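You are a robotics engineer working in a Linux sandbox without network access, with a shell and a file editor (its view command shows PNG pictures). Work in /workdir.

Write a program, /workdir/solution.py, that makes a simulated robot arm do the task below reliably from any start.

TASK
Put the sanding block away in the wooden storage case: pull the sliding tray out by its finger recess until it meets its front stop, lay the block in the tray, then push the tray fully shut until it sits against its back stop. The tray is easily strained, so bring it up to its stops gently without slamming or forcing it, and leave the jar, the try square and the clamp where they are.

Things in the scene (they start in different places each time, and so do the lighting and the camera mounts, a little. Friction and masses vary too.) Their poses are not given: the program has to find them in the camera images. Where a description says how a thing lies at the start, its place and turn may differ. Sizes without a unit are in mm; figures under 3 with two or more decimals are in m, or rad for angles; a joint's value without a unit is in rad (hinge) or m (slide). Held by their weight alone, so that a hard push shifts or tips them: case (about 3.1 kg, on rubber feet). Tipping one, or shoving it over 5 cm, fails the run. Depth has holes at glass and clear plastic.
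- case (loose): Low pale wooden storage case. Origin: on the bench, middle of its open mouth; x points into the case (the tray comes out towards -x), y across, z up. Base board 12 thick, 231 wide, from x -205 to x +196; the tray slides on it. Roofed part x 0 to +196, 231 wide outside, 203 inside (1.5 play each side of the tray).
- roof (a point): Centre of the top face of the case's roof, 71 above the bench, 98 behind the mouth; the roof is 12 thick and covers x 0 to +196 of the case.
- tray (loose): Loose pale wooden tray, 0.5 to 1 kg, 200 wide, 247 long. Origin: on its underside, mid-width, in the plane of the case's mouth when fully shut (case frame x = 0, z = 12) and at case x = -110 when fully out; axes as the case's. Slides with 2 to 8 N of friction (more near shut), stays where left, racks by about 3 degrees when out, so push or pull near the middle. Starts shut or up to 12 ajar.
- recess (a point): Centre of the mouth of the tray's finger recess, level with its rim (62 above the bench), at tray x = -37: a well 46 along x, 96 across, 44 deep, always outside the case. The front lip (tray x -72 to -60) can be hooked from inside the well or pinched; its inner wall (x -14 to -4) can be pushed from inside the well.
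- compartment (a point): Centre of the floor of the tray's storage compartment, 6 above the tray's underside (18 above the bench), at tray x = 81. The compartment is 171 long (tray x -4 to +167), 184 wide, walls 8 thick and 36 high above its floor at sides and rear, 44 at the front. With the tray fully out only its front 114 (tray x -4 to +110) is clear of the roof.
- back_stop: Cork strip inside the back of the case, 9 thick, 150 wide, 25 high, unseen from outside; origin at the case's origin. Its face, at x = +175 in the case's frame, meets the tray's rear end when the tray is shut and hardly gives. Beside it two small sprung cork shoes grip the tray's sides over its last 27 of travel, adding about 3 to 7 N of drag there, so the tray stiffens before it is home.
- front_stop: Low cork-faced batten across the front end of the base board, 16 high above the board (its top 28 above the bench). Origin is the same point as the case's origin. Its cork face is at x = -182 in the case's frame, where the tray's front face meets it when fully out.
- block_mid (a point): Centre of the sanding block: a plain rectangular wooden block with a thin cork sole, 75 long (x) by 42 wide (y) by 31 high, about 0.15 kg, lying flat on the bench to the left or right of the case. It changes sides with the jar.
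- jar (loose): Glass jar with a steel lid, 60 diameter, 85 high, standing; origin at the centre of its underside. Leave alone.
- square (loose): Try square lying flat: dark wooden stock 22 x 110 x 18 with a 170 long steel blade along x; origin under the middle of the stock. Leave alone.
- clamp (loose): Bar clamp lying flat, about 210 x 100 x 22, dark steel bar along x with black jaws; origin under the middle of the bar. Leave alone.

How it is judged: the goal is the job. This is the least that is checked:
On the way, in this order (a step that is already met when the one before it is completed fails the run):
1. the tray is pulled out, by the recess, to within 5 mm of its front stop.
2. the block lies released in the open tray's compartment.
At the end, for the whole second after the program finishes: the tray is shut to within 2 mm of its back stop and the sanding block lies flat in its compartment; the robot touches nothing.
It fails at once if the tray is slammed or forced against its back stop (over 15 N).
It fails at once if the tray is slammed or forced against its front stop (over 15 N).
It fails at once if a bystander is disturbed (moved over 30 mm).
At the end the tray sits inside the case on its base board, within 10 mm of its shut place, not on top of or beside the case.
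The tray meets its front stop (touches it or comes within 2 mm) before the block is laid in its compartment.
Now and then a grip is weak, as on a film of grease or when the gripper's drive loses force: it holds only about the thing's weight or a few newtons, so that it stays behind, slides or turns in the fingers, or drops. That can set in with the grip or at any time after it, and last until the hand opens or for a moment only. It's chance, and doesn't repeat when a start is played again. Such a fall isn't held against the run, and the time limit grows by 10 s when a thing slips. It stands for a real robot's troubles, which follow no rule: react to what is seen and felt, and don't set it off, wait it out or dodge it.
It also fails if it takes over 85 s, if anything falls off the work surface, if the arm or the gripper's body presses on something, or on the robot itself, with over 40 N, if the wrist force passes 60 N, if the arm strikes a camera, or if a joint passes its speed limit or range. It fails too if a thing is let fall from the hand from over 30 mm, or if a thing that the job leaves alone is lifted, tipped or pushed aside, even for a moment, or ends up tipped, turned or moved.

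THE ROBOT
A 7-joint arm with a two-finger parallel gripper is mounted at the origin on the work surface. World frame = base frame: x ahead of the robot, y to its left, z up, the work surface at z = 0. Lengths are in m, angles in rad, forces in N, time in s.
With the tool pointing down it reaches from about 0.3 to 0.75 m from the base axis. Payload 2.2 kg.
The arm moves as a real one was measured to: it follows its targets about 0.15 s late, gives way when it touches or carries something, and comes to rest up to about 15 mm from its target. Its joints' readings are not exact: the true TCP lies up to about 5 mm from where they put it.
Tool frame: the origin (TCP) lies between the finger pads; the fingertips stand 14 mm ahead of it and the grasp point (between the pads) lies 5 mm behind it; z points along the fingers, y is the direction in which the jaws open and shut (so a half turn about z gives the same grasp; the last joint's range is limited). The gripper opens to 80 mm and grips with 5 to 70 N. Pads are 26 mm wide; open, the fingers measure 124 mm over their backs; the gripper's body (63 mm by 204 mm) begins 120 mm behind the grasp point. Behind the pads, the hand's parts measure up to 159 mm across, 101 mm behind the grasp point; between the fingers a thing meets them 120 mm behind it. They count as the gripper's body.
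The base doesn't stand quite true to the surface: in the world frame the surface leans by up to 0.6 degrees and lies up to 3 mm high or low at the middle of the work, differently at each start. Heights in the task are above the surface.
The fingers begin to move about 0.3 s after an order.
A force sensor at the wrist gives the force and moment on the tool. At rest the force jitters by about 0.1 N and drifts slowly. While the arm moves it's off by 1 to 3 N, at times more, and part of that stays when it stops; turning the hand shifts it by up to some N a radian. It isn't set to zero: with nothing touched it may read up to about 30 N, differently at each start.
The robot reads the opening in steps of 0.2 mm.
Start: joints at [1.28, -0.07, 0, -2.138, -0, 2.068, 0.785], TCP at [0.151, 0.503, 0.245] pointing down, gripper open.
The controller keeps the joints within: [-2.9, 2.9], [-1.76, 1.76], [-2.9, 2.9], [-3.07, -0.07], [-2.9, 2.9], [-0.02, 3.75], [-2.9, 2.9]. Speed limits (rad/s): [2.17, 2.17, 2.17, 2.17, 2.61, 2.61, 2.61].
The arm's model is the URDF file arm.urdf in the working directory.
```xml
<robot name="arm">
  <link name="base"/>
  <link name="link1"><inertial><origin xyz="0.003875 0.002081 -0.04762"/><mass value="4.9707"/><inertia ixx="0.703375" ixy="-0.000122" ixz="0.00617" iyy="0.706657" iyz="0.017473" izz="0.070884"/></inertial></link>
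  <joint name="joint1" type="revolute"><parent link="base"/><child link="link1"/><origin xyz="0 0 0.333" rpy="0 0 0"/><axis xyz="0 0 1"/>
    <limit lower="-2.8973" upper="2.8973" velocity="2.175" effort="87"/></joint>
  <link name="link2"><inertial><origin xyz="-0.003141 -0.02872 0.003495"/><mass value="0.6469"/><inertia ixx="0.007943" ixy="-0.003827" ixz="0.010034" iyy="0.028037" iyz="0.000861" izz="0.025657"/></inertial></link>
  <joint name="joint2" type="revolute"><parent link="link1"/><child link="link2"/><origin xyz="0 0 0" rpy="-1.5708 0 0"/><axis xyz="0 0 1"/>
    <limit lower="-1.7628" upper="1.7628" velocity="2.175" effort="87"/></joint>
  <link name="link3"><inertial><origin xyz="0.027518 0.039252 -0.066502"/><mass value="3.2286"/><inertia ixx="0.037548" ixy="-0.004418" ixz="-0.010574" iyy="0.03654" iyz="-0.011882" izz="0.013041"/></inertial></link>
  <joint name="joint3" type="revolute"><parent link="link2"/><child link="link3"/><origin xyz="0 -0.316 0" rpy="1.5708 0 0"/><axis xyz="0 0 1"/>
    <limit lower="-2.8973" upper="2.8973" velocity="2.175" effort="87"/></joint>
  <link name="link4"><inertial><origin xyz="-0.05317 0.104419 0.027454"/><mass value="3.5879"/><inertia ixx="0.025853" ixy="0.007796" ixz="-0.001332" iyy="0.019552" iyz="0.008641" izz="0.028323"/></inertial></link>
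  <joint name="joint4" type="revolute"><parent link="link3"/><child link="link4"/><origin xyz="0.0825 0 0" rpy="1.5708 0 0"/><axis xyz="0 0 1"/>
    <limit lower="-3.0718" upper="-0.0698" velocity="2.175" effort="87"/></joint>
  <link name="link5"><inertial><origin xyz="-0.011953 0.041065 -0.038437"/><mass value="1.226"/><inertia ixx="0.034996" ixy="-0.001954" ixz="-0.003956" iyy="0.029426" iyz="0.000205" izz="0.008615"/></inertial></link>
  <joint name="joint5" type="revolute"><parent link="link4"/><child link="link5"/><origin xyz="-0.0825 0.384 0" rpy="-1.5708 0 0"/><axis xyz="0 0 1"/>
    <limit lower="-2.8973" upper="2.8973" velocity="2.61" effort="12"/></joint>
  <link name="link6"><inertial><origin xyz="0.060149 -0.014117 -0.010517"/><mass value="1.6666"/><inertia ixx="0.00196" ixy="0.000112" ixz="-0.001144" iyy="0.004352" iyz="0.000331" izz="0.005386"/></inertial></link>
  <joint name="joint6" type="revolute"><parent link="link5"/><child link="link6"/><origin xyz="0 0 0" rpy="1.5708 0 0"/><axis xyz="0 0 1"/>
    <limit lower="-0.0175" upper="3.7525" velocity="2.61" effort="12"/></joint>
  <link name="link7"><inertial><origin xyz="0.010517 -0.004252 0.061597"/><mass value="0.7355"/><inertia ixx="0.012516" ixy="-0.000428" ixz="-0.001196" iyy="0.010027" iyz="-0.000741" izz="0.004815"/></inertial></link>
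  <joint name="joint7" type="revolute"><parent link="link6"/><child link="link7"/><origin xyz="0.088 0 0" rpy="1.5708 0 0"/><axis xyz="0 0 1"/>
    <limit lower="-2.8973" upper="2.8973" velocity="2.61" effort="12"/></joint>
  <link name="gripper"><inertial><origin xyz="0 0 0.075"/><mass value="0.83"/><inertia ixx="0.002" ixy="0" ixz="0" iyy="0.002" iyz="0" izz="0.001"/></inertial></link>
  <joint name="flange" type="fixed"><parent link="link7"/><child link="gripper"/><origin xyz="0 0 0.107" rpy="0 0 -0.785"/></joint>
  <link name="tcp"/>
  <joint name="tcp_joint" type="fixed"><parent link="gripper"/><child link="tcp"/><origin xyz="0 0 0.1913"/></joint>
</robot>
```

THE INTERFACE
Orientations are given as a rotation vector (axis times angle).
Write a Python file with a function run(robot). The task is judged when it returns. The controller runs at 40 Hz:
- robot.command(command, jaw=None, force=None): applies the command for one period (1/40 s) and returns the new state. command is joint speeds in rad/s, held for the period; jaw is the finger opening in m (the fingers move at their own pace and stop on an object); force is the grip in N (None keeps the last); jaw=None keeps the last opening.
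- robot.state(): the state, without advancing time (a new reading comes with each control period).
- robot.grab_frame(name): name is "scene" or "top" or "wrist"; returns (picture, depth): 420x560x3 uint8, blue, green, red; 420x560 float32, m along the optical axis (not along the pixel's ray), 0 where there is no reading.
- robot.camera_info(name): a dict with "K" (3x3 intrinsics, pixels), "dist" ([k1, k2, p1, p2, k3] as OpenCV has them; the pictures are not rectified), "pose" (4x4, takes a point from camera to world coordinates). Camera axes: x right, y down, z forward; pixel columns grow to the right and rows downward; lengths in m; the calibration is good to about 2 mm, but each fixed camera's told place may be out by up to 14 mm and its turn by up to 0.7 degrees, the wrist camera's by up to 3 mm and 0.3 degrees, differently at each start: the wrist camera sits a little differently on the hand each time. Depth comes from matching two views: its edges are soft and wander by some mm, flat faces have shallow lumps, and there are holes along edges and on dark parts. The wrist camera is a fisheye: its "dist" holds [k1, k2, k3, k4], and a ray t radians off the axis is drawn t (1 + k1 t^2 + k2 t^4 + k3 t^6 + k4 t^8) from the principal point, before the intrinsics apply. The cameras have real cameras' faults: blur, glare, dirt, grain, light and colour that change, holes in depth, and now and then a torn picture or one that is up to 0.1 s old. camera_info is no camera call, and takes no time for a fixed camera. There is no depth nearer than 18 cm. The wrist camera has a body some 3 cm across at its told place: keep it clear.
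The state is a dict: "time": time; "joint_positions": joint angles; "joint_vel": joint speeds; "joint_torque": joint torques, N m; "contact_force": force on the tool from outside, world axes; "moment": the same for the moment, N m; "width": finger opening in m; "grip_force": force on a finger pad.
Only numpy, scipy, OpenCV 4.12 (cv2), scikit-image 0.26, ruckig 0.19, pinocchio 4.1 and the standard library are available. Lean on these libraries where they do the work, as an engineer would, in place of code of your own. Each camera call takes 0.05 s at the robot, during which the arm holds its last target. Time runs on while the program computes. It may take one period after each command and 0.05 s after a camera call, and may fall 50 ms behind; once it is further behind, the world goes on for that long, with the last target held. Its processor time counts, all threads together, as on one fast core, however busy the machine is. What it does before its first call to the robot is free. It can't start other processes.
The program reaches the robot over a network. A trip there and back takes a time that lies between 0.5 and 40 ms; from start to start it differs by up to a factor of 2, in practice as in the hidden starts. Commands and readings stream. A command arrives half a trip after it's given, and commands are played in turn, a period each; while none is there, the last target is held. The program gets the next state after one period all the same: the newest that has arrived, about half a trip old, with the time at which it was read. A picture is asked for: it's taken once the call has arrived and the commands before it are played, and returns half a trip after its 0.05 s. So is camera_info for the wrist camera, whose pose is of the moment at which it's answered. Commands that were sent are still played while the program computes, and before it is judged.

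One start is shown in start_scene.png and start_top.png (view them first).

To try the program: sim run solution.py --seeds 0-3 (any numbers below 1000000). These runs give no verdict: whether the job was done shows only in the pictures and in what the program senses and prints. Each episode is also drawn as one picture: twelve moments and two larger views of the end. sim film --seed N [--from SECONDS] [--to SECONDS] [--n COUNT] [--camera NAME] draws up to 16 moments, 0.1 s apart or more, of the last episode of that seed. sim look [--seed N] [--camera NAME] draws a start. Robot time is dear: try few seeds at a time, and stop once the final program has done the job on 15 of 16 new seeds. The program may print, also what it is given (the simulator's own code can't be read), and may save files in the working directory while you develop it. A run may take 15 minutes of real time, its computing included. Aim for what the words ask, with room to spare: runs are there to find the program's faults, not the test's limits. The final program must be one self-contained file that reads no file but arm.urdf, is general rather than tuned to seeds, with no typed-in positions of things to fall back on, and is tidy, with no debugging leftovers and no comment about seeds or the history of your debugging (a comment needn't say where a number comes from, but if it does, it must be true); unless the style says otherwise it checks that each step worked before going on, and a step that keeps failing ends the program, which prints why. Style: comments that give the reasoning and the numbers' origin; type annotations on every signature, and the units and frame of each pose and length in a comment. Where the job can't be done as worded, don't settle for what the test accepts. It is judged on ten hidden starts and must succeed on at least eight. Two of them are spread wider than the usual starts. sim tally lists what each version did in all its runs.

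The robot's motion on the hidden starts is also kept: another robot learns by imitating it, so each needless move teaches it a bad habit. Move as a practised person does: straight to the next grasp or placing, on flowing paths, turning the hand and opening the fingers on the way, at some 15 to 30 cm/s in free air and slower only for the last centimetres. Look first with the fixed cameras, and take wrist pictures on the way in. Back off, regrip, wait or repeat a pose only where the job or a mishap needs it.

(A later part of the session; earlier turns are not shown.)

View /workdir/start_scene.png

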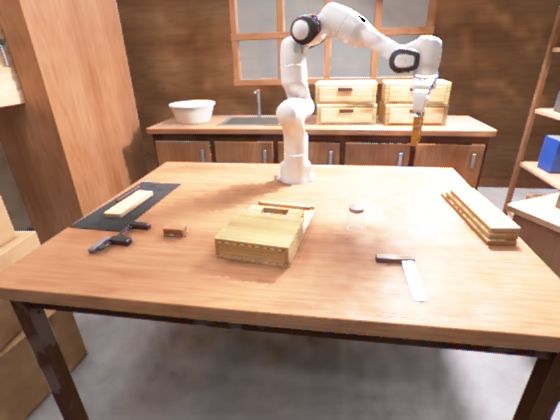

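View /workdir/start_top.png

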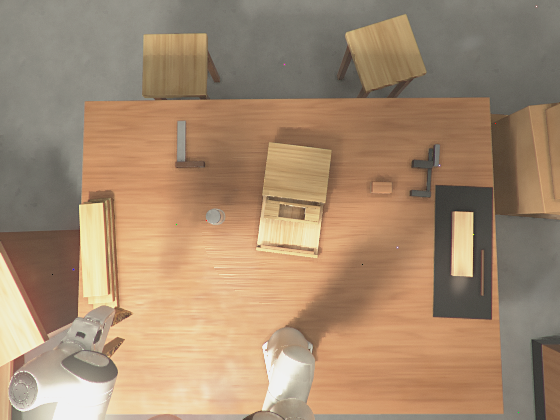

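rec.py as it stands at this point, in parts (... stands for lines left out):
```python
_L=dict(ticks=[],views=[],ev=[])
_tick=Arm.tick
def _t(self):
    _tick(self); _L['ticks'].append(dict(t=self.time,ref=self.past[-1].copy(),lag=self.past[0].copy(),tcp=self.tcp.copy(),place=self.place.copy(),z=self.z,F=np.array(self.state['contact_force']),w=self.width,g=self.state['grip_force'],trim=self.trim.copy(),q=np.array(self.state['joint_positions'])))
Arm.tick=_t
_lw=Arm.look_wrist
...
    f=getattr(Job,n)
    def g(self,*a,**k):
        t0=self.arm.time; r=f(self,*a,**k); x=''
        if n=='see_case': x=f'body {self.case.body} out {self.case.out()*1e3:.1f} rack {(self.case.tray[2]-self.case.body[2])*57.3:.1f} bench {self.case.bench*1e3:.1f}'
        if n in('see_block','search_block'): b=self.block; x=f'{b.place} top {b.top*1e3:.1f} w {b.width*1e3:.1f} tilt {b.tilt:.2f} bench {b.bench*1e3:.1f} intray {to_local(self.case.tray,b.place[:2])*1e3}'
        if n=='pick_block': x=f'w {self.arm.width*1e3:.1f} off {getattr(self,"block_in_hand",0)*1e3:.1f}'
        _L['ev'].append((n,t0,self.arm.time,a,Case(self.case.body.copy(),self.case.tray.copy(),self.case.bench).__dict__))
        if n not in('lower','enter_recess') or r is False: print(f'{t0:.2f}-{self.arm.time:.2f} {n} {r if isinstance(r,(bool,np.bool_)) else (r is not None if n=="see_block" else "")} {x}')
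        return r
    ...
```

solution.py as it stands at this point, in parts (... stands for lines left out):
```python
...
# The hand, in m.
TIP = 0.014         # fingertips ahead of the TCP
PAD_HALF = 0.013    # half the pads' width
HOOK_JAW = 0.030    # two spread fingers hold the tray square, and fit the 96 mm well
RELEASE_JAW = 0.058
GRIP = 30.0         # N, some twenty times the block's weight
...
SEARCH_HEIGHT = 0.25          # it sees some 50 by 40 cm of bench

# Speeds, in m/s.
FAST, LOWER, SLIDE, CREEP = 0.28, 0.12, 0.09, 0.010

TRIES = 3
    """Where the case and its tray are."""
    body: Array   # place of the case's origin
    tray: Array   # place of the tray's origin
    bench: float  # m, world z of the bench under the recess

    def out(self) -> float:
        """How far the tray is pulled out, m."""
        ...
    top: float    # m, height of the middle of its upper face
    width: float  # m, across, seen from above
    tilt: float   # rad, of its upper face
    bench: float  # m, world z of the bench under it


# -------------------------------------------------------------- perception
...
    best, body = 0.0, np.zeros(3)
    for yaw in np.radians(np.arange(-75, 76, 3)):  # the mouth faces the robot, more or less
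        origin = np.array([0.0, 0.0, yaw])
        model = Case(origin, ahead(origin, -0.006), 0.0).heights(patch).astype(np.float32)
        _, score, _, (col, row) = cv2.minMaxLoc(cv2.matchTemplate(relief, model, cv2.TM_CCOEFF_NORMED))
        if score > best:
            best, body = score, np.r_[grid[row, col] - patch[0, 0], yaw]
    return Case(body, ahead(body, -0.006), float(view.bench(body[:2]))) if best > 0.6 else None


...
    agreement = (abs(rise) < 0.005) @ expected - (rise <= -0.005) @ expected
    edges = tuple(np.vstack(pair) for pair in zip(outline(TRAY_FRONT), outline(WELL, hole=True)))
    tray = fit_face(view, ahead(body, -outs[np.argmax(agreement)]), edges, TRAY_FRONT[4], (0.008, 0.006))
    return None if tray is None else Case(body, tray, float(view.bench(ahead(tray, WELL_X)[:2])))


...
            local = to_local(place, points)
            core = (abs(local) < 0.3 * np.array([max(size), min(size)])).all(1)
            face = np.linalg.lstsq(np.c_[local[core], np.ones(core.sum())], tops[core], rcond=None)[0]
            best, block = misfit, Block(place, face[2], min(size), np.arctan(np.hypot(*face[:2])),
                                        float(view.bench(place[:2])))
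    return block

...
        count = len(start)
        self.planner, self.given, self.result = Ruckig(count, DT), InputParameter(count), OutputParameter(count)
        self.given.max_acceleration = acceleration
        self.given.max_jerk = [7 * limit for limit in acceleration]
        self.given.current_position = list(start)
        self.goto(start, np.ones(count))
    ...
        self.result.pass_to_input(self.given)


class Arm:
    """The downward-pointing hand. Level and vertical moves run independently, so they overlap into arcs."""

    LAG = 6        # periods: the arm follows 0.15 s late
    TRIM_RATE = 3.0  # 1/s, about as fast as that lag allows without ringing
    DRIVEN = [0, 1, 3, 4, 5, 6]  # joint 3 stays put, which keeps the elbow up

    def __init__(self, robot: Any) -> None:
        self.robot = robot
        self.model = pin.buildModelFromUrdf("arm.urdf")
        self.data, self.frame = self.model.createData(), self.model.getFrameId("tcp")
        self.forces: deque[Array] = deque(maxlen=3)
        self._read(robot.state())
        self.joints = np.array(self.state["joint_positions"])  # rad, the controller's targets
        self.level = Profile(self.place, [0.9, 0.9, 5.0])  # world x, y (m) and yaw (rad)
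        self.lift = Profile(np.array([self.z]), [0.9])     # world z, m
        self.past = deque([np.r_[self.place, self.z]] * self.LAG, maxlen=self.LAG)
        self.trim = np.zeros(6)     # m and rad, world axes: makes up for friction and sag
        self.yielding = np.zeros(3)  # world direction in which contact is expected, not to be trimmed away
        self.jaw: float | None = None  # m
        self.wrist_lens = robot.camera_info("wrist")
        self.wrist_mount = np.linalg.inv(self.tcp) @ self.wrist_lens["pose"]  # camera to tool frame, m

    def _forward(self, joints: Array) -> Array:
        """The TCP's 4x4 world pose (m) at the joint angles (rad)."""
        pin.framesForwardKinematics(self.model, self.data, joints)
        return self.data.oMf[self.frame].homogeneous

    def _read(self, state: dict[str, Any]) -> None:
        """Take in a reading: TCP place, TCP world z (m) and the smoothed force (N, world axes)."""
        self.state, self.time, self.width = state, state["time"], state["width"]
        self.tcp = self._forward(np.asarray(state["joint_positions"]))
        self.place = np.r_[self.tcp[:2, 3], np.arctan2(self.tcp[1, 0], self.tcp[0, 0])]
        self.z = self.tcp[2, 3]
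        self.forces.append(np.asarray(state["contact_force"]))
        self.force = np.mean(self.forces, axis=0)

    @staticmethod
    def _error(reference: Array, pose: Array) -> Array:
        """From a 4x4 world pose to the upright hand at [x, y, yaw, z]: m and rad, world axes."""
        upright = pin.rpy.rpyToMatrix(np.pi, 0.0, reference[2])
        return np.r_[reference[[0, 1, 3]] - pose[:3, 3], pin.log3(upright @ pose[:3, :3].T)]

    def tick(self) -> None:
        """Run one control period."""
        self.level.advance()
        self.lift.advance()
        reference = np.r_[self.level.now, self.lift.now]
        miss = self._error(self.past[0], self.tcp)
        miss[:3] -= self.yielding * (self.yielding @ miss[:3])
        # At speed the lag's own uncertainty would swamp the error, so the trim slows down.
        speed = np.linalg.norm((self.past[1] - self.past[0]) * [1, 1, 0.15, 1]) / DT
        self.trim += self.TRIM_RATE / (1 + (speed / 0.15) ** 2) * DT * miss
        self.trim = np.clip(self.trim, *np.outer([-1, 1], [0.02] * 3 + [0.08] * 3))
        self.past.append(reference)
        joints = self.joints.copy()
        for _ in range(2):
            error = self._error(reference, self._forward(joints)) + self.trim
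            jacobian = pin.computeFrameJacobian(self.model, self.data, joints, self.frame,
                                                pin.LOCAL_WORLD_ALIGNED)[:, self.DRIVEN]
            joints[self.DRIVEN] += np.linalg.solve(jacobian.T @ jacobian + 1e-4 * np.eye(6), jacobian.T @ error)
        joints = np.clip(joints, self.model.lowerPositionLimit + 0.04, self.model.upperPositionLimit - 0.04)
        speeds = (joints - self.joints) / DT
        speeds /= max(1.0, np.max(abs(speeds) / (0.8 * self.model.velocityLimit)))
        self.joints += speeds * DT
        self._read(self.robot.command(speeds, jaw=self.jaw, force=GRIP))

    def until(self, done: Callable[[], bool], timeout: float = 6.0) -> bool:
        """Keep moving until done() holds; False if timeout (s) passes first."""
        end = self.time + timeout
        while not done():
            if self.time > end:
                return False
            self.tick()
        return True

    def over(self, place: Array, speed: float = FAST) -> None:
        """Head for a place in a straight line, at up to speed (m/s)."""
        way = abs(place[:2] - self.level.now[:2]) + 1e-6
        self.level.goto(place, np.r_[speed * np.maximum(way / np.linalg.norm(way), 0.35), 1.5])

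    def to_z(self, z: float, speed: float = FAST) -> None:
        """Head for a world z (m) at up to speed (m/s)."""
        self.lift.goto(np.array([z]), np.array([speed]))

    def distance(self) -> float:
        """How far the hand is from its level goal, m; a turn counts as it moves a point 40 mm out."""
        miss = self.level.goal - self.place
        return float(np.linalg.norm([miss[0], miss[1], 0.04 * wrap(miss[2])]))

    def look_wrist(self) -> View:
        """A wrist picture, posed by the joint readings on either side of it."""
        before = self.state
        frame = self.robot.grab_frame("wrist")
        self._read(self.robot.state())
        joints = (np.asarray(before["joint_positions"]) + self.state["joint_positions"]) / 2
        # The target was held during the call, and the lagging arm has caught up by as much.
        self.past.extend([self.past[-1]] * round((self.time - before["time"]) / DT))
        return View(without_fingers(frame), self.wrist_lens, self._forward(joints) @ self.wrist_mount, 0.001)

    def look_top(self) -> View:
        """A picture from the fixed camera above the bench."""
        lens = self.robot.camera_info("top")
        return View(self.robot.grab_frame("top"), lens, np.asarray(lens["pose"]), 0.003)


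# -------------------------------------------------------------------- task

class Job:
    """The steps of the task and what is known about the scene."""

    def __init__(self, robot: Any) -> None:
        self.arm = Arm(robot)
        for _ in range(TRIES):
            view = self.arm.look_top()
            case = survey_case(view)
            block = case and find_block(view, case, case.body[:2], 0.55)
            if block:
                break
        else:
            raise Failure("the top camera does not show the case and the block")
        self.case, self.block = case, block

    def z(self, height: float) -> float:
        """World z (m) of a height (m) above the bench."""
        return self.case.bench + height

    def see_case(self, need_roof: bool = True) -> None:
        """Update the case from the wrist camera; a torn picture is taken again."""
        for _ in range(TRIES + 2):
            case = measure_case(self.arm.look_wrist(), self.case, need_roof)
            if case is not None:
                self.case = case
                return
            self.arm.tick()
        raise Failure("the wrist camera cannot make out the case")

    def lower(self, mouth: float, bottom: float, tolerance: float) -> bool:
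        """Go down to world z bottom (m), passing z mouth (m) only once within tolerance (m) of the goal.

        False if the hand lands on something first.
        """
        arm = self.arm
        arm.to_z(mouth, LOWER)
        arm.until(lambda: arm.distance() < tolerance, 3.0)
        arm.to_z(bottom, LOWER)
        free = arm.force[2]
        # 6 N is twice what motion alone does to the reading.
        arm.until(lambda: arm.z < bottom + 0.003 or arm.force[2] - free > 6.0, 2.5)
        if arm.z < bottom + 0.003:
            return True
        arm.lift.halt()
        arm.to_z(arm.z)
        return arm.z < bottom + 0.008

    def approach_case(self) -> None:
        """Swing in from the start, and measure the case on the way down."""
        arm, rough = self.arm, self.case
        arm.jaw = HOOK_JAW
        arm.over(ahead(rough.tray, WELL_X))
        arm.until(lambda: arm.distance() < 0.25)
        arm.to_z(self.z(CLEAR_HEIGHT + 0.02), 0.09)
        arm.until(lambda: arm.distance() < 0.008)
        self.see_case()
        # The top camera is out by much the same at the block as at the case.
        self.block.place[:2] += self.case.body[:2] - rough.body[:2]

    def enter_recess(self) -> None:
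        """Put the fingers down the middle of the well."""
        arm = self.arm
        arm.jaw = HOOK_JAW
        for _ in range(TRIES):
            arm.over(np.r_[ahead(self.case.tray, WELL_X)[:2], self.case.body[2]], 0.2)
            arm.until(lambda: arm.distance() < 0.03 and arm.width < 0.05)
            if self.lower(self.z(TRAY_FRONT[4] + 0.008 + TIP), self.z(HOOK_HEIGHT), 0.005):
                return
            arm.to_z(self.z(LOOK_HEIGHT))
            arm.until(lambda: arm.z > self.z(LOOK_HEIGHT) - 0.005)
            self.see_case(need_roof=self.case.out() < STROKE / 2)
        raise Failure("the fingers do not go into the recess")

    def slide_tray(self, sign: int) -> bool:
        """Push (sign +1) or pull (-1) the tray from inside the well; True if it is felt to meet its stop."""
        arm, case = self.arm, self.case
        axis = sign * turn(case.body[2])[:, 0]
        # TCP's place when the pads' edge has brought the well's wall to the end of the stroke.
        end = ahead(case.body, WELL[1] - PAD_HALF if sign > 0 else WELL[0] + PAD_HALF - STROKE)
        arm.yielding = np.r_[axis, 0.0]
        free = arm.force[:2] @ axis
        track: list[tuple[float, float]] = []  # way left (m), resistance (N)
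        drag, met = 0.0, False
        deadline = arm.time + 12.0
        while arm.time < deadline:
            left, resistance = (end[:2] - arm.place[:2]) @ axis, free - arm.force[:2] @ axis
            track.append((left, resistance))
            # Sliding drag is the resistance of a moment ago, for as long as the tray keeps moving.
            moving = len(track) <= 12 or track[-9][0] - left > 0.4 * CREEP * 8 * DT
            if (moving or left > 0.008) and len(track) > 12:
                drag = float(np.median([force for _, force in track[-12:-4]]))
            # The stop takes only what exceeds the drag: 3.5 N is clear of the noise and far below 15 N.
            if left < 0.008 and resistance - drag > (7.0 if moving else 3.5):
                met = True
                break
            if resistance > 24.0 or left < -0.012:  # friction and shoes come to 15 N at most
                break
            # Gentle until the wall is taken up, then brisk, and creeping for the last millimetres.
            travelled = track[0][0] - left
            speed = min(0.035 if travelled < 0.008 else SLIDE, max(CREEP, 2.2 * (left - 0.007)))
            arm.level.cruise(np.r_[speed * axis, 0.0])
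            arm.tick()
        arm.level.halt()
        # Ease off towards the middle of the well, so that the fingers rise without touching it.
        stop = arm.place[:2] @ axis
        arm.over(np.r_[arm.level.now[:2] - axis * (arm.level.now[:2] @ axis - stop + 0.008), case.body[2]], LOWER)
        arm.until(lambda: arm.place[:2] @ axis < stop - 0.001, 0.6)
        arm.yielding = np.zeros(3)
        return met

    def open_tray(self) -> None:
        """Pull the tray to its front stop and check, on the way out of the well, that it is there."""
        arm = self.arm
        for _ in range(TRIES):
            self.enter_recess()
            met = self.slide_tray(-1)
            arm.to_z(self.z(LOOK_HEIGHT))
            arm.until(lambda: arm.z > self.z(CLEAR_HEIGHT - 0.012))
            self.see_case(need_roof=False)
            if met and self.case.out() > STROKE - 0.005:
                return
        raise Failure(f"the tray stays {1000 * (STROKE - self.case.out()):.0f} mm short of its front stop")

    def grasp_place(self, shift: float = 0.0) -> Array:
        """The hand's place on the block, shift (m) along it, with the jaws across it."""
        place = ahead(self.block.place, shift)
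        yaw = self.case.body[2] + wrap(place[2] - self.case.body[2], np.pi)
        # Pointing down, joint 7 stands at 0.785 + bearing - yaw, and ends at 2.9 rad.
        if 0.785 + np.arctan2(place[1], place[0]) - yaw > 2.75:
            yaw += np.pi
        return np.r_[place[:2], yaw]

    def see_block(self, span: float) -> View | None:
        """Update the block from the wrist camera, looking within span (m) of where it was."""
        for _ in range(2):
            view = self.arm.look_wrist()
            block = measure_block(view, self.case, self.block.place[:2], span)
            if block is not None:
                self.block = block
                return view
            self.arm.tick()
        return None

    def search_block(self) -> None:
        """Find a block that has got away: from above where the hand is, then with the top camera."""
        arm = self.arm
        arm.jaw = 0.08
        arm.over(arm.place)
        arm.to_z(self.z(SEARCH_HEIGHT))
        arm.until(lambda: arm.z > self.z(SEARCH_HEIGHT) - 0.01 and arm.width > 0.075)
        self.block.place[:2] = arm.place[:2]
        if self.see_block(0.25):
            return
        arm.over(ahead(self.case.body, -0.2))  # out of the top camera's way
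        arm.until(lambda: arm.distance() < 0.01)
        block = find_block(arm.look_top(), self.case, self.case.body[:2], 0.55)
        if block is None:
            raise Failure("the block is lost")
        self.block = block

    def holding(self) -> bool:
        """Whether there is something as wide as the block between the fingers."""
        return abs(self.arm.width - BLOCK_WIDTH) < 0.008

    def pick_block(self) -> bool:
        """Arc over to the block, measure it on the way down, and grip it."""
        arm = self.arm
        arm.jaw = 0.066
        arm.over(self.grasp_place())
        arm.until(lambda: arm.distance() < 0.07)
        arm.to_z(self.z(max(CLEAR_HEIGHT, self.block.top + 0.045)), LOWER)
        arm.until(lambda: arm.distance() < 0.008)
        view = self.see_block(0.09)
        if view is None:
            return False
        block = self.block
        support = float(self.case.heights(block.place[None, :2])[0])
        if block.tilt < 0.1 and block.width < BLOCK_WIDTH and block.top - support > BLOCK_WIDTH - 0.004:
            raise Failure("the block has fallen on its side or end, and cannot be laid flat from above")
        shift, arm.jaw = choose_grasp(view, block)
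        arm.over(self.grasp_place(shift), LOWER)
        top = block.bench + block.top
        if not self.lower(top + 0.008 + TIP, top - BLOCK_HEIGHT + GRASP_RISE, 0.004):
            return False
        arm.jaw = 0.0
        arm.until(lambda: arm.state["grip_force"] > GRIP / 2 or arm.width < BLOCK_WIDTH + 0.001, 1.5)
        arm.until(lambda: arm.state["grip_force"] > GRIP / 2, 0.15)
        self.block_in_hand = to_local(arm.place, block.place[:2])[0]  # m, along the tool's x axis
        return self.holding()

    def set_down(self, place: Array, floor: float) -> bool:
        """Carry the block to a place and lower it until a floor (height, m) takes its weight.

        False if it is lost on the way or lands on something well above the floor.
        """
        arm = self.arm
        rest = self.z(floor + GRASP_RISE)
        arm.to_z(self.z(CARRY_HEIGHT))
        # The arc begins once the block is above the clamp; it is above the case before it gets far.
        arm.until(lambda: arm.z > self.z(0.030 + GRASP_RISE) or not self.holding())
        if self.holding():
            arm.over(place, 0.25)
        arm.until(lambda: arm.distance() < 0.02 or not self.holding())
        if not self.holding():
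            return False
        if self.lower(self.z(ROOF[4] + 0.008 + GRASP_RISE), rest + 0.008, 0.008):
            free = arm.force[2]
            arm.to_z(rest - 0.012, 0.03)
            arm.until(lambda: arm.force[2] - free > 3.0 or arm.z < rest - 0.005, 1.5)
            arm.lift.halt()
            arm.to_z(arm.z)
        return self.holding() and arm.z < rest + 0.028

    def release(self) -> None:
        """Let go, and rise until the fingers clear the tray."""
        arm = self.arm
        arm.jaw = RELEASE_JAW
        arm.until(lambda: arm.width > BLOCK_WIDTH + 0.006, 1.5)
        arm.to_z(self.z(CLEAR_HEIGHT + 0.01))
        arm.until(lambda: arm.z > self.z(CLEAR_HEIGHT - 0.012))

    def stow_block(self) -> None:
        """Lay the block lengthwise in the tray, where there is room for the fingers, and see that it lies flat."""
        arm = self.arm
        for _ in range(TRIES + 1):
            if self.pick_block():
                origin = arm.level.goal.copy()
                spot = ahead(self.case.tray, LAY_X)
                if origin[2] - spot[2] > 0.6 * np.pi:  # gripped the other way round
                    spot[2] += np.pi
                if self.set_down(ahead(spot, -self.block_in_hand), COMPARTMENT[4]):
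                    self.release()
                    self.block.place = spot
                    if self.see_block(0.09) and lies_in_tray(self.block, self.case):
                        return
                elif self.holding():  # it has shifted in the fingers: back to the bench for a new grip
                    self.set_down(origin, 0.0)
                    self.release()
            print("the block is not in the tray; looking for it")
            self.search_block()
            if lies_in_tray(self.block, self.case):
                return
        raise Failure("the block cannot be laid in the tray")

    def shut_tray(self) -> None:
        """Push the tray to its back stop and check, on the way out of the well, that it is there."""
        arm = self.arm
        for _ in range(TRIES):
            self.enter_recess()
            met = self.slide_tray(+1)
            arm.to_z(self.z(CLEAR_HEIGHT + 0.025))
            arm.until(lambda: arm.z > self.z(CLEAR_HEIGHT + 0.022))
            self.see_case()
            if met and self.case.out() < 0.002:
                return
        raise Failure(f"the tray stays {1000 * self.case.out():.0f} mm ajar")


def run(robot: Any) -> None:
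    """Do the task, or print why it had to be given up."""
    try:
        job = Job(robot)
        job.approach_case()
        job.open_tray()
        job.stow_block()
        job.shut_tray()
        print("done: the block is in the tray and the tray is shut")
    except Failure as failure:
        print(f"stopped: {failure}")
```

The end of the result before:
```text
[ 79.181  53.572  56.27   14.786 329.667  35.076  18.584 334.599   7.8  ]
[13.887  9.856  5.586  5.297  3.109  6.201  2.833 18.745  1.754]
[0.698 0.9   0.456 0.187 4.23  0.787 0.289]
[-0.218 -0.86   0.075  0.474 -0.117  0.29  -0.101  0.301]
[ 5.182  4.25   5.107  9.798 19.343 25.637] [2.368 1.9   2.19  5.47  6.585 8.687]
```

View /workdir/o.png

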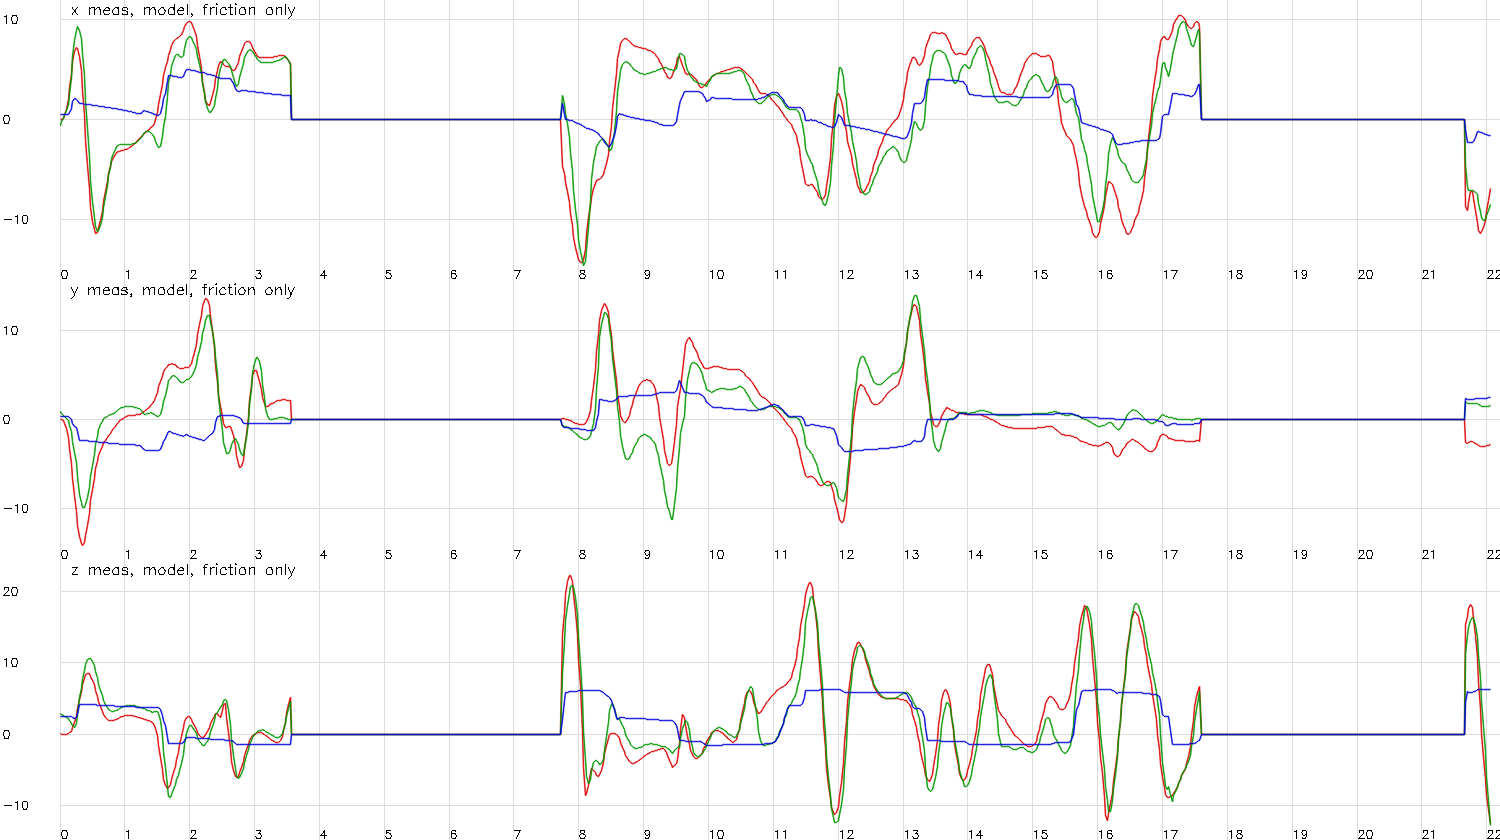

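```bash
cd /workdir; python3 - <<'E'
s=open('solution.py').read()
a=s.index('class Arm:'); 
s=s[:a]+'''class Arm:
    """The downward-pointing hand. Level and vertical moves run independently, so they overlap into arcs.

    The arm is soft: left alone it strays 10 mm from a brisk path, half the play in the recess. So a model
    says how it ought to follow, the targets lead the model by the give that this takes, and a slow trim
    removes what is left.
    """

    # Rounded from a fit to this arm's motion in free air. Per joint, then at the TCP.
    STIFFNESS, TCP_STIFFNESS = np.diag([80.0, 55, 55, 17, 80, 37, 22]), 330.0    # N m/rad, N/m
    DAMPING, TCP_DAMPING = np.diag([14.0, 10, 6, 5.5, 4, 6.4, 3.4]), 19.0        # N m s/rad, N s/m
    FRICTION = np.array([0.7, 0.9, 0.0, 0.2, 0.0, 0.75, 0.28])                  # N m
    ROTOR = 0.3   # kg m^2 at each joint
    PACE = 13.0   # rad/s: critically damped, the model is 2 / 13 = 0.15 s late, like the arm
    TRIM_RATE = 2.5  # 1/s, about as fast as that lag allows without ringing
    DRIVEN = [0, 1, 3, 4, 5, 6]  # joint 3 stays put, which keeps the elbow up

    def __init__(self, robot: Any) -> None:
        self.robot = robot
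        self.model = pin.buildModelFromUrdf("arm.urdf")
        self.model.gravity.linear = np.zeros(3)  # the controller carries the arm's weight
        self.data, self.frame = self.model.createData(), self.model.getFrameId("tcp")
        self.recent: deque[dict[str, Any]] = deque(maxlen=5)
        self._read(robot.state())
        start = np.array(self.state["joint_positions"])
        # Joint angles in rad: on the path, as the model follows it, and as last sent to the controller.
        self.path, self.follower, self.target = start.copy(), start.copy(), start.copy()
        self.follower_speed = np.zeros(7)  # rad/s
        self.rubbing = np.zeros(7)         # -1 to 1, the way in which each joint last moved
        self.level = Profile(self.place, [0.8, 0.8, 4.5])  # world x, y (m) and yaw (rad)
        self.lift = Profile(np.array([self.z]), [0.8])     # world z, m
        self.trim = np.zeros(6)  # m and rad, world axes
        self.touching = False    # in contact, the trim would only wind up force
        self.jaw: float | None = None  # m
        self.wrist_lens = robot.camera_info("wrist")
        self.wrist_mount = np.linalg.inv(self.tcp) @ self.wrist_lens["pose"]  # camera to tool frame, m
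        self.velocity = np.zeros(6)  # m/s and rad/s, world axes, of the model's TCP

    def _forward(self, joints: Array) -> Array:
        """The TCP's 4x4 world pose (m) at the joint angles (rad)."""
        pin.framesForwardKinematics(self.model, self.data, joints)
        return self.data.oMf[self.frame].homogeneous

    def _jacobian(self, joints: Array) -> Array:
        """The TCP's 6x7 Jacobian in world axes at the joint angles (rad)."""
        return pin.computeFrameJacobian(self.model, self.data, joints, self.frame, pin.LOCAL_WORLD_ALIGNED)

    def _joint_step(self, jacobian: Array, move: Array) -> Array:
        """The joint step (rad) for a small TCP move (m and rad, world axes)."""
        driven, step = jacobian[:, self.DRIVEN], np.zeros(7)
        step[self.DRIVEN] = np.linalg.solve(driven.T @ driven + 1e-4 * np.eye(6), driven.T @ move)
        return step

    @staticmethod
    def _gap(goal: Array, pose: Array) -> Array:
        """The move (m and rad, world axes) from one 4x4 world pose to the goal."""
        return np.r_[goal[:3, 3] - pose[:3, 3], pin.log3(goal[:3, :3] @ pose[:3, :3].T)]

    def _read(self, state: dict[str, Any]) -> None:
        """Take in a reading: TCP place, TCP world z (m) and the smoothed force (N, world axes)."""
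        self.state, self.time, self.width = state, state["time"], state["width"]
        self.recent.append(state)
        self.tcp = self._forward(np.asarray(state["joint_positions"]))
        self.place = np.r_[self.tcp[:2, 3], np.arctan2(self.tcp[1, 0], self.tcp[0, 0])]
        self.z = self.tcp[2, 3]
        self.force = np.mean([past["contact_force"] for past in list(self.recent)[-2:]], axis=0)

    def _follow(self) -> Array:
        """Advance the model by one period; returns its joint accelerations, rad/s^2."""
        before = self.follower_speed.copy()
        for _ in range(5):
            pull = self.PACE ** 2 * (self.path - self.follower) - 2 * self.PACE * self.follower_speed
            self.follower_speed += pull * DT / 5
            self.follower += self.follower_speed * DT / 5
        return (self.follower_speed - before) / DT

    def tick(self) -> None:
        """Run one control period."""
        if not self.touching:
            # At speed the reading's age would swamp the error, so the trim slows down.
            rate = self.TRIM_RATE / (1 + (np.linalg.norm(self.velocity[:3]) / 0.15) ** 2)
            self.trim += rate * DT * self._gap(self._forward(self.follower - DT * self.follower_speed), self.tcp)
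        self.trim = np.clip(self.trim, *np.outer([-1, 1], [0.02] * 3 + [0.08] * 3))
        self.level.advance()
        self.lift.advance()
        x, y, yaw = self.level.now
        goal = pin.SE3(pin.rpy.rpyToMatrix(np.pi, 0.0, yaw), np.r_[x, y, self.lift.now]).homogeneous
        for _ in range(2):
            self.path += self._joint_step(self._jacobian(self.path), self._gap(goal, self._forward(self.path)))
        acceleration, speed = self._follow(), self.follower_speed
        jacobian = self._jacobian(self.follower)
        self.velocity = jacobian @ speed
        self.rubbing = np.clip(self.rubbing + np.clip(speed * DT / 0.001, -0.4, 0.4), -1, 1)
        at_tcp = jacobian[:3].T @ jacobian[:3]
        torque = (pin.rnea(self.model, self.data, self.follower, speed, acceleration) + self.ROTOR * acceleration
                  + (self.DAMPING + self.TCP_DAMPING * at_tcp) @ speed + self.FRICTION * self.rubbing)
        give = np.linalg.solve(self.STIFFNESS + self.TCP_STIFFNESS * at_tcp, torque)
        target = np.clip(self.follower + give + self._joint_step(jacobian, self.trim),
                         self.model.lowerPositionLimit + 0.04, self.model.upperPositionLimit - 0.04)
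        command = (target - self.target) / DT
        command /= max(1.0, np.max(abs(command) / (0.8 * self.model.velocityLimit)))
        self.target += command * DT
        self._read(self.robot.command(command, jaw=self.jaw, force=GRIP))

    def until(self, done: Callable[[], bool], timeout: float = 6.0) -> None:
        """Keep moving until done() holds or timeout (s) has passed."""
        end = self.time + timeout
        while not done() and self.time < end:
            self.tick()

    def over(self, place: Array, speed: float = FAST) -> None:
        """Head for a place in a straight line, at up to speed (m/s)."""
        way = abs(place[:2] - self.level.now[:2]) + 1e-6
        self.level.goto(place, np.r_[speed * np.maximum(way / np.linalg.norm(way), 0.35), 1.5])

    def to_z(self, z: float, speed: float = FAST) -> None:
        """Head for a world z (m) at up to speed (m/s)."""
        self.lift.goto(np.array([z]), np.array([speed]))

    def distance(self) -> float:
        """How far the hand is from its level goal, m; a turn counts as it moves a point 40 mm out."""
        miss = self.level.goal - self.place
        return float(np.linalg.norm([miss[0], miss[1], 0.04 * wrap(miss[2])]))

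    def arrived(self) -> bool:
        """Whether the level move is so nearly over that a picture 0.1 s old is only some 3 mm out."""
        return self.distance() < 0.015 and np.linalg.norm(self.velocity[[0, 1, 5]] * [1, 1, 0.1]) < 0.025

    def look_wrist(self) -> View:
        """A wrist picture, posed by the joint readings at the start of its 0.05 s."""
        asked = self.time
        frame = self.robot.grab_frame("wrist")
        self._read(self.robot.state())
        for _ in range(round((self.time - asked) / DT)):  # the arm went on following its held target
            self._follow()
        times = [past["time"] for past in self.recent]
        angles = np.transpose([past["joint_positions"] for past in self.recent])
        joints = np.array([np.interp(self.time - 0.05, times, angle) for angle in angles])
        return View(without_fingers(frame), self.wrist_lens, self._forward(joints) @ self.wrist_mount, 0.001)

    def look_top(self) -> View:
        """A picture from the fixed camera above the bench."""
        lens = self.robot.camera_info("top")
        return View(self.robot.grab_frame("top"), lens, np.asarray(lens["pose"]), 0.003)


# -------------------------------------------------------------------- task

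class Job:
    """The steps of the task and what is known about the scene."""

    def __init__(self, robot: Any) -> None:
        self.arm = Arm(robot)
        for _ in range(TRIES):
            view = self.arm.look_top()
            case = survey_case(view)
            block = case and find_block(view, case, case.body[:2], 0.55)
            if block:
                break
        else:
            raise Failure("the top camera does not show the case and the block")
        self.case, self.block = case, block
        self.rough_plane = view.plane
        self.planes: list[Array] = []  # the bench as each wrist picture has it
        self.reach_error = 0.0    # m along the case's x: where the fingers found the stop, less where expected
        self.block_in_hand = 0.0  # m along the tool's x: the block's middle

    def z(self, height: float) -> float:
        """World z (m) of a height (m) above the bench where the hand is heading.

        The median outvotes a stale picture, taken while the hand was higher or lower.
        """
        return float(np.median(np.array(self.planes or [self.rough_plane]) @ [*self.arm.level.goal[:2], 1.0])) + height

    def see_case(self, need_roof: bool = True) -> None:
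        """Update the case from the wrist camera; a torn picture is taken again."""
        for _ in range(TRIES + 2):
            view = self.arm.look_wrist()
            case = measure_case(view, self.case, need_roof)
            if case is not None:
                self.case = case
                self.planes.append(view.plane)
                return
            self.arm.tick()
        raise Failure("the wrist camera cannot make out the case")

    def see_block(self, span: float) -> View | None:
        """Update the block from the wrist camera, looking within span (m) of where it was."""
        for _ in range(2):
            view = self.arm.look_wrist()
            block = measure_block(view, self.case, self.block.place[:2], span)
            if block is not None:
                self.block = block
                self.planes.append(view.plane)
                return view
            self.arm.tick()
        return None

    def lower(self, mouth: float, bottom: float, tolerance: float) -> bool:
        """Take the TCP down to height bottom (m), passing height mouth only within tolerance (m) of its goal.

        False if the hand lands on something first.
        """
        arm, end = self.arm, self.z(bottom)
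        arm.to_z(self.z(mouth), LOWER)
        arm.until(lambda: arm.distance() < tolerance, 3.0)
        arm.to_z(end, LOWER)
        free = arm.force[2]
        # 6 N is twice what motion alone does to the reading.
        arm.until(lambda: arm.z < end + 0.004 or arm.force[2] - free > 6.0, 2.5)
        if arm.z < end + 0.004:
            return True
        arm.lift.halt()
        arm.to_z(arm.z)
        return arm.z < end + 0.010

    def rise_towards(self, height: float, place: Array) -> None:
        """Arc up out of the tray to a TCP height (m) and away to a place; returns once the tray is in depth range."""
        arm = self.arm
        rim, in_range = self.z(TRAY_FRONT[4] + 0.006 + TIP), self.z(CLEAR_HEIGHT)
        arm.to_z(self.z(height))
        arm.until(lambda: arm.lift.now[0] > rim)
        arm.over(place)
        arm.until(lambda: arm.z > in_range)

    def recess_place(self) -> Array:
        """The hand's place in the middle of the well, with the jaws across the case."""
        return np.r_[ahead(self.case.tray, WELL_X)[:2], self.case.body[2]]

    def grasp_place(self, shift: float = 0.0) -> Array:
        """The hand's place on the block, shift (m) along it, with the jaws across it."""
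        place = ahead(self.block.place, shift)
        yaw = self.case.body[2] + wrap(place[2] - self.case.body[2], np.pi)
        # Of the two ways round, the hand keeps the one it is already turning to.
        if abs(yaw - self.arm.level.goal[2]) > 0.75 * np.pi:
            yaw -= np.pi * np.sign(yaw - self.arm.level.goal[2])
        # Pointing down, joint 7 stands at 0.785 + bearing - yaw, and ends at 2.9 rad.
        if 0.785 + np.arctan2(place[1], place[0]) - yaw > 2.75:
            yaw += np.pi
        return np.r_[place[:2], yaw]

    def approach_case(self) -> None:
        """Swing in from the start, and measure the case on the way down."""
        arm, rough = self.arm, self.case
        arm.jaw = HOOK_JAW
        arm.over(self.recess_place())
        arm.until(lambda: arm.distance() < 0.20)
        arm.to_z(self.z(CLEAR_HEIGHT + 0.025), 0.10)
        arm.until(arm.arrived)
        self.see_case()
        # The top camera is out by much the same at the block as at the case.
        self.block.place[:2] += self.case.body[:2] - rough.body[:2]

    def enter_recess(self) -> None:
        """Put the fingers down the middle of the well."""
        arm = self.arm
        arm.jaw = HOOK_JAW
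        for _ in range(TRIES):
            arm.over(self.recess_place())
            arm.until(lambda: arm.distance() < 0.045)
            if self.lower(TRAY_FRONT[4] + 0.010 + TIP, HOOK_HEIGHT, 0.007):
                return
            self.rise_towards(LOOK_HEIGHT, self.recess_place())
            self.see_case(need_roof=self.case.out() < STROKE / 2)
        raise Failure("the fingers do not go into the recess")

    def slide_tray(self, sign: int, least: float) -> float | None:
        """Push (sign +1) or pull (-1) the tray from inside the well until it is felt to meet its stop.

        No resistance under least (N) is taken for the stop. Returns the force at the stop (N), or None.
        """
        arm, body = self.arm, self.case.body
        axis = sign * turn(body[2])[:, 0]
        # The TCP's place when the pads' edge has brought the well's wall to the end of the stroke.
        contact = WELL[1] - PAD_HALF + FLEX if sign > 0 else WELL[0] + PAD_HALF - FLEX - STROKE
        end = ahead(body, contact + self.reach_error)[:2]
        arm.touching = True
        free = np.mean([past["contact_force"] for past in arm.recent], axis=0)
        lefts: list[float] = []        # m still to go, one per period
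        resistances: list[float] = []  # N
        drag, at_stop, deadline = 0.0, None, arm.time + 12.0
        while arm.time < deadline:
            load = arm.force - free
            left, resistance = (end - arm.place[:2]) @ axis, -load[:2] @ axis
            lefts.append(left)
            resistances.append(resistance)
            pace = (lefts[-5:][0] - left) / (4 * DT)
            # Sliding drag is the resistance of a moment ago, for as long as the tray keeps moving.
            moving = pace > 0.3 * CREEP
            if moving and len(lefts) > 12:
                drag = float(np.median(resistances[-12:-4]))
            # Close to the end a standstill and 2.5 N mark the stop. Further out the cork shoes may catch
            # the tray's corners in the same way, and it takes more to convince.
            margin = 2.5 if left < 0.005 and not moving else 5.0 if left < 0.012 else np.inf
            if resistance > max(drag + margin, least):
                at_stop = resistance
                self.reach_error -= sign * left if left < 0.005 else 0.0
                break
            if resistance > 22.0 or left < -0.012:  # friction and shoes come to 15 N at most
                break
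            # Gentle until the wall is taken up, then brisk, and creeping for the last millimetres.
            speed = min(0.04 if lefts[0] - left < 0.008 else SLIDE, max(CREEP, 2.0 * (left - 0.006)))
            if resistance > drag + 5.0 and not moving and left < 0.04:
                speed = min(speed, 0.02)  # a caught tray would leap forward by as much as the arm is wound up
            speed -= 0.5 * max(0.0, pace - 1.5 * speed)
            arm.level.cruise(np.r_[speed * axis, 0.0])
            # The pads stick to the wall, so the hand yields up, down and sideways to keep from binding the tray.
            aside = load + resistance * np.r_[axis, 0.0]
            arm.trim[:3] += 0.003 * DT * (aside - np.clip(aside, -1.0, 1.0))
            arm.tick()
        arm.level.halt()
        # Ease off towards the middle of the well, so that the fingers rise without touching it.
        stop = arm.place[:2] @ axis
        arm.over(np.r_[arm.level.now[:2] - axis * (arm.level.now[:2] @ axis - stop + 0.008), body[2]])
        arm.until(lambda: arm.place[:2] @ axis < stop - 0.001, 0.7)
        arm.touching = False
        return at_stop

    def open_tray(self) -> None:
        """Pull the tray to its front stop and check, on the way to the block, that it is there."""
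        least = 0.0
        for _ in range(TRIES):
            self.enter_recess()
            at_stop = self.slide_tray(-1, least)
            self.rise_towards(LOOK_HEIGHT, self.grasp_place())
            self.see_case(need_roof=False)
            if self.case.out() < STROKE - 0.004:  # a second look, before the hand goes back for nothing
                self.see_case(need_roof=False)
            if at_stop is not None and self.case.out() > STROKE - 0.004:
                return
            least = min((at_stop or least) + 2.0, MOST)
        raise Failure(f"the tray is not at its front stop: {1000 * self.case.out():.0f} mm out")

    def search_block(self) -> None:
        """Find a block that has got away: from above where the hand is, then with the top camera."""
        arm = self.arm
        arm.jaw = 0.08
        arm.over(arm.place)
        for height in (LOOK_HEIGHT, SEARCH_HEIGHT):
            arm.to_z(self.z(height))
            arm.until(lambda: arm.z > self.z(height) - 0.01 and arm.width > 0.07 and arm.arrived())
            self.block.place[:2] = arm.place[:2]
            if self.see_block(height):  # the camera sees about as far out as the hand is high
                return
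        arm.over(ahead(self.case.body, -0.2))  # out of the top camera's way
        arm.until(arm.arrived)
        block = find_block(arm.look_top(), self.case, self.case.body[:2], 0.55)
        if block is None:
            raise Failure("the block is lost")
        self.block = block

    def holding(self) -> bool:
        """Whether there is something as wide as the block between the fingers."""
        return abs(self.arm.width - BLOCK_WIDTH) < 0.008

    def pick_block(self) -> bool:
        """Arc over to the block, measure it on the way down, and grip it."""
        arm = self.arm
        arm.jaw = 0.066
        arm.over(self.grasp_place())
        arm.until(lambda: arm.distance() < 0.07)
        arm.to_z(self.z(self.block.top + 0.055), LOWER)
        arm.until(arm.arrived)
        view = self.see_block(0.09)
        if view is None:
            return False
        block = self.block
        support = float(self.case.heights(block.place[None, :2])[0])
        if block.tilt < 0.1 and block.width < BLOCK_WIDTH - 0.004 and block.top - support > BLOCK_WIDTH - 0.004:
            raise Failure("the block has fallen on its side, and cannot be laid flat from above")
        shift, arm.jaw = choose_grasp(view, block)
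        arm.over(self.grasp_place(shift))
        if not self.lower(block.top + 0.010 + TIP, block.top - BLOCK_HEIGHT + GRASP_RISE, 0.005):
            return False
        arm.jaw = 0.0
        arm.until(lambda: arm.state["grip_force"] > GRIP / 2 or arm.width < BLOCK_WIDTH + 0.001, 1.5)
        arm.until(lambda: arm.state["grip_force"] > GRIP / 2, 0.15)
        self.block_in_hand = float(to_local(arm.place, block.place[:2])[0])
        return self.holding()

    def set_down(self, place: Array, floor: float) -> bool:
        """Carry the block to a place and lower it until a floor (height, m) takes its weight.

        False if it is lost on the way or lands on something well above the floor.
        """
        arm = self.arm
        # The arc begins once the block is above the clamp, or above the case if that is close by.
        beside = np.linspace(arm.place[:2], arm.place[:2] + 0.03 * np.sign(place[:2] - arm.place[:2]), 3)
        clear = max(arm.z + 0.025, self.z(self.case.heights(beside, 0.04).max() + GRASP_RISE))
        arm.to_z(max(self.z(CARRY_HEIGHT), clear + 0.005))
        arm.until(lambda: arm.lift.now[0] > clear or not self.holding())
        arm.over(place, 0.25)
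        arm.until(lambda: arm.distance() < 0.035 or not self.holding())
        if not self.holding():
            return False
        rest = self.z(floor + GRASP_RISE)
        if self.lower(ROOF[4] + 0.010 + GRASP_RISE, floor + GRASP_RISE + 0.007, 0.009):
            free = arm.force[2]
            arm.touching = True
            arm.to_z(rest - 0.015, 0.025)
            arm.until(lambda: arm.force[2] - free > 2.5 or arm.z < rest - 0.007, 1.5)
            arm.lift.halt()
        arm.touching = False
        arm.to_z(arm.z)
        return self.holding() and arm.z < rest + 0.028

    def release(self, next_place: Array) -> None:
        """Let go of the block and set off for the next place."""
        self.arm.jaw = RELEASE_JAW
        self.arm.until(lambda: self.arm.width > BLOCK_WIDTH + 0.003, 1.5)
        self.rise_towards(CLEAR_HEIGHT + 0.008, next_place)

    def stow_block(self) -> None:
        """Lay the block lengthwise in the tray, where there is room for the fingers, and see that it lies flat."""
        for _ in range(TRIES + 1):
            if self.pick_block():
                origin = self.arm.level.goal.copy()
                spot = ahead(self.case.tray, LAY_X)
                hand = np.r_[spot[:2], self.case.body[2]]
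                if self.set_down(ahead(hand, -self.block_in_hand), COMPARTMENT[4]):
                    self.release(self.recess_place())
                    self.block.place = spot
                    if self.see_block(0.09) and lies_in_tray(self.block, self.case):
                        return
                elif self.holding():  # it has shifted in the fingers: back to where it lay, for a new grip
                    self.set_down(origin, self.block.top - BLOCK_HEIGHT)
                    self.release(origin)
            print("the block is not in the tray; looking for it")
            self.search_block()
            if lies_in_tray(self.block, self.case):
                return
        raise Failure("the block cannot be laid in the tray")

    def shut_tray(self) -> None:
        """Push the tray to its back stop and check, from just above the well, that it is there."""
        arm, least = self.arm, 0.0
        for _ in range(TRIES):
            self.enter_recess()
            at_stop = self.slide_tray(+1, least)
            arm.to_z(self.z(CLEAR_HEIGHT + 0.025))
            arm.until(lambda: arm.z > self.z(CLEAR_HEIGHT + 0.022))
            self.see_case()
            if self.case.out() > 0.0015:
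                self.see_case()
            if at_stop is not None and self.case.out() < 0.002:
                return
            least = min((at_stop or least) + 2.0, MOST)
        raise Failure(f"the tray is not at its back stop: {1000 * self.case.out():.0f} mm ajar")


'''+s[s.index('def run(robot'):]
s=s.replace('''    bench: float  # m, world z of the bench under the recess
''','').replace('''    bench: float  # m, world z of the bench under it
''','')
s=s.replace("Case(origin, ahead(origin, -0.006), 0.0)","Case(origin, ahead(origin, -0.006))").replace(", float(view.bench(body[:2])))",")").replace("Case(body, tray, float(view.bench(ahead(tray, WELL_X)[:2])))","Case(body, tray)")
s=s.replace('''np.arctan(np.hypot(*face[:2])),
                                        float(view.bench(place[:2])))''','np.arctan(np.hypot(*face[:2])))')
s=s.replace("0.28, 0.12, 0.09, 0.010","0.28, 0.16, 0.10, 0.009").replace("[7 * limit","[6 * limit")
s=s.replace("HOOK_JAW = 0.030","FLEX = 0.001        # seen in trials: under the tray's drag the TCP reads this much further on\nHOOK_JAW = 0.030")
s=s.replace("TRIES = 3\n","MOST = 14.0  # N: a repeated push or pull stays under the stops' 15 N even if none of it goes into drag\nTRIES = 3\n")
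open('solution.py','w').write(s)
r=open('rec.py').read()
r=r.replace("ref=self.past[-1].copy(),lag=self.past[0].copy()","ref=np.r_[self.level.now,self.lift.now],lag=self._forward(self.follower-DT*self.follower_speed)[[0,1,2,2],3],qt=self.target.copy()")
r=r.replace("{self.case.bench*1e3:.1f}","{self.planes[-1]@[*self.arm.place[:2],1]*1e3:.1f} z {self.arm.z:.3f}").replace("{b.bench*1e3:.1f}","{self.planes[-1]@[*self.arm.place[:2],1]*1e3:.1f} z {self.arm.z:.3f}").replace(",self.case.bench)",")")
r=r.replace("        _L['ev']","        if n=='slide_tray': x=f'{r} reach_err {self.reach_error*1e3:.1f}'\n        _L['ev']")
open('rec.py','w').write(r)
E
cat solution.py rec.py > dev.py; sim run dev.py --seeds 0-2
```

```text
seed 0: ran (24.58 s, 0.06 s of it while the program computed)
  peaks (forces smoothed over 0.04 s; joint_speed as a share of its limit): {'wrist_N': 11.84, 'joint_speed': 0.4}
  printed:
    log 1635338
    3.23-3.28 see_case  body [ 0.6284 -0.0577 -0.0183] out 10.9 rack -0.2 bench 8.1 z 0.184
    4.31-7.86 slide_tray  5.200659307832983 reach_err 2.9
    8.46-8.51 see_case  body [ 0.6284 -0.0577 -0.0183] out 110.1 rack 0.1 bench 17.5 z 0.117
    10.46-10.51 see_block True [ 0.5236 -0.4826  0.8696] top 30.6 w 42.4 tilt 0.01 bench 6.5 z 0.133 intray [  12.3131 -429.1796]
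    8.51-12.08 pick_block True w 40.5 off 0.5
    12.08-16.01 set_down True 
    17.16-17.21 see_block True [ 0.5706 -0.0514  3.1211] top 49.0 w 36.2 tilt 0.02 bench 7.6 z 0.108 intray [52.189   2.7205]
    18.31-22.16 slide_tray  8.09431126243075 reach_err 1.0
    23.23-23.28 see_case  body [ 0.6283 -0.0565 -0.0246] out -0.2 rack 0.8 bench 7.9 z 0.128
    done: the block is in the tray and the tray is shut
seed 1: ran (22.63 s)
  peaks (forces smoothed over 0.04 s; joint_speed as a share of its limit): {'wrist_N': 8.11, 'joint_speed': 0.52}
  printed:
    log 1635345
    2.58-2.62 see_case  body [0.5319 0.0624 0.198 ] out 9.0 rack 0.5 bench 3.4 z 0.181
    3.70-7.17 slide_tray  5.231426466819498 reach_err 2.3
    7.80-7.85 see_case  body [0.5319 0.0624 0.198 ] out 110.4 rack 0.4 bench 4.0 z 0.118
    9.28-9.32 see_block True [0.3936 0.317  2.4554] top 30.9 w 43.6 tilt 0.00 bench 4.2 z 0.128 intray [ 26.8221 276.3337]
    7.85-10.78 pick_block True w 40.5 off 0.6
    10.78-13.97 set_down True 
    15.10-15.16 see_block True [0.4749 0.0528 0.1978] top 49.3 w 42.4 tilt 0.01 bench 3.3 z 0.105 intray [52.5661  1.2076]
    16.33-20.26 slide_tray  7.935841747242338 reach_err 0.6
    21.28-21.33 see_case  body [0.5317 0.0616 0.2014] out 0.0 rack -0.0 bench 3.4 z 0.123
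    done: the block is in the tray and the tray is shut
seed 2: ran (23.78 s, 0.1 s of it while the program computed)
  peaks (forces smoothed over 0.04 s; joint_speed as a share of its limit): {'wrist_N': 12.47, 'joint_speed': 0.32}
  printed:
    log 1635337
    2.75-2.80 see_case  body [ 0.5564  0.066  -0.1486] out 5.7 rack 0.2 bench 1.8 z 0.185
    3.85-7.42 slide_tray  6.534746821411505 reach_err 2.9
    8.05-8.10 see_case  body [ 0.5564  0.066  -0.1486] out 110.3 rack 0.1 bench 1.5 z 0.116
    9.88-9.93 see_block True [ 0.569  -0.2682  2.1925] top 31.1 w 43.7 tilt 0.01 bench -0.0 z 0.130 intray [ 171.832  -330.3319]
    8.10-11.65 pick_block True w 40.5 off -0.3
    11.65-15.07 set_down True 
    16.20-16.26 see_block True [0.4985 0.0778 3.0247] top 49.3 w 41.3 tilt 0.01 bench 1.5 z 0.103 intray [51.3712  1.5716]
    17.43-21.41 slide_tray  9.048460989397244 reach_err 1.7
    22.43-22.48 see_case  body [ 0.5562  0.0659 -0.1436] out 0.1 rack -0.6 bench 1.9 z 0.121
    done: the block is in the tray and the tray is shut
seed 0 drawn, picture: /workdir/pics/film_15_0.png
seed 1 drawn, picture: /workdir/pics/film_15_1.png
seed 2 drawn, picture: /workdir/pics/film_15_2.png
3 run
```

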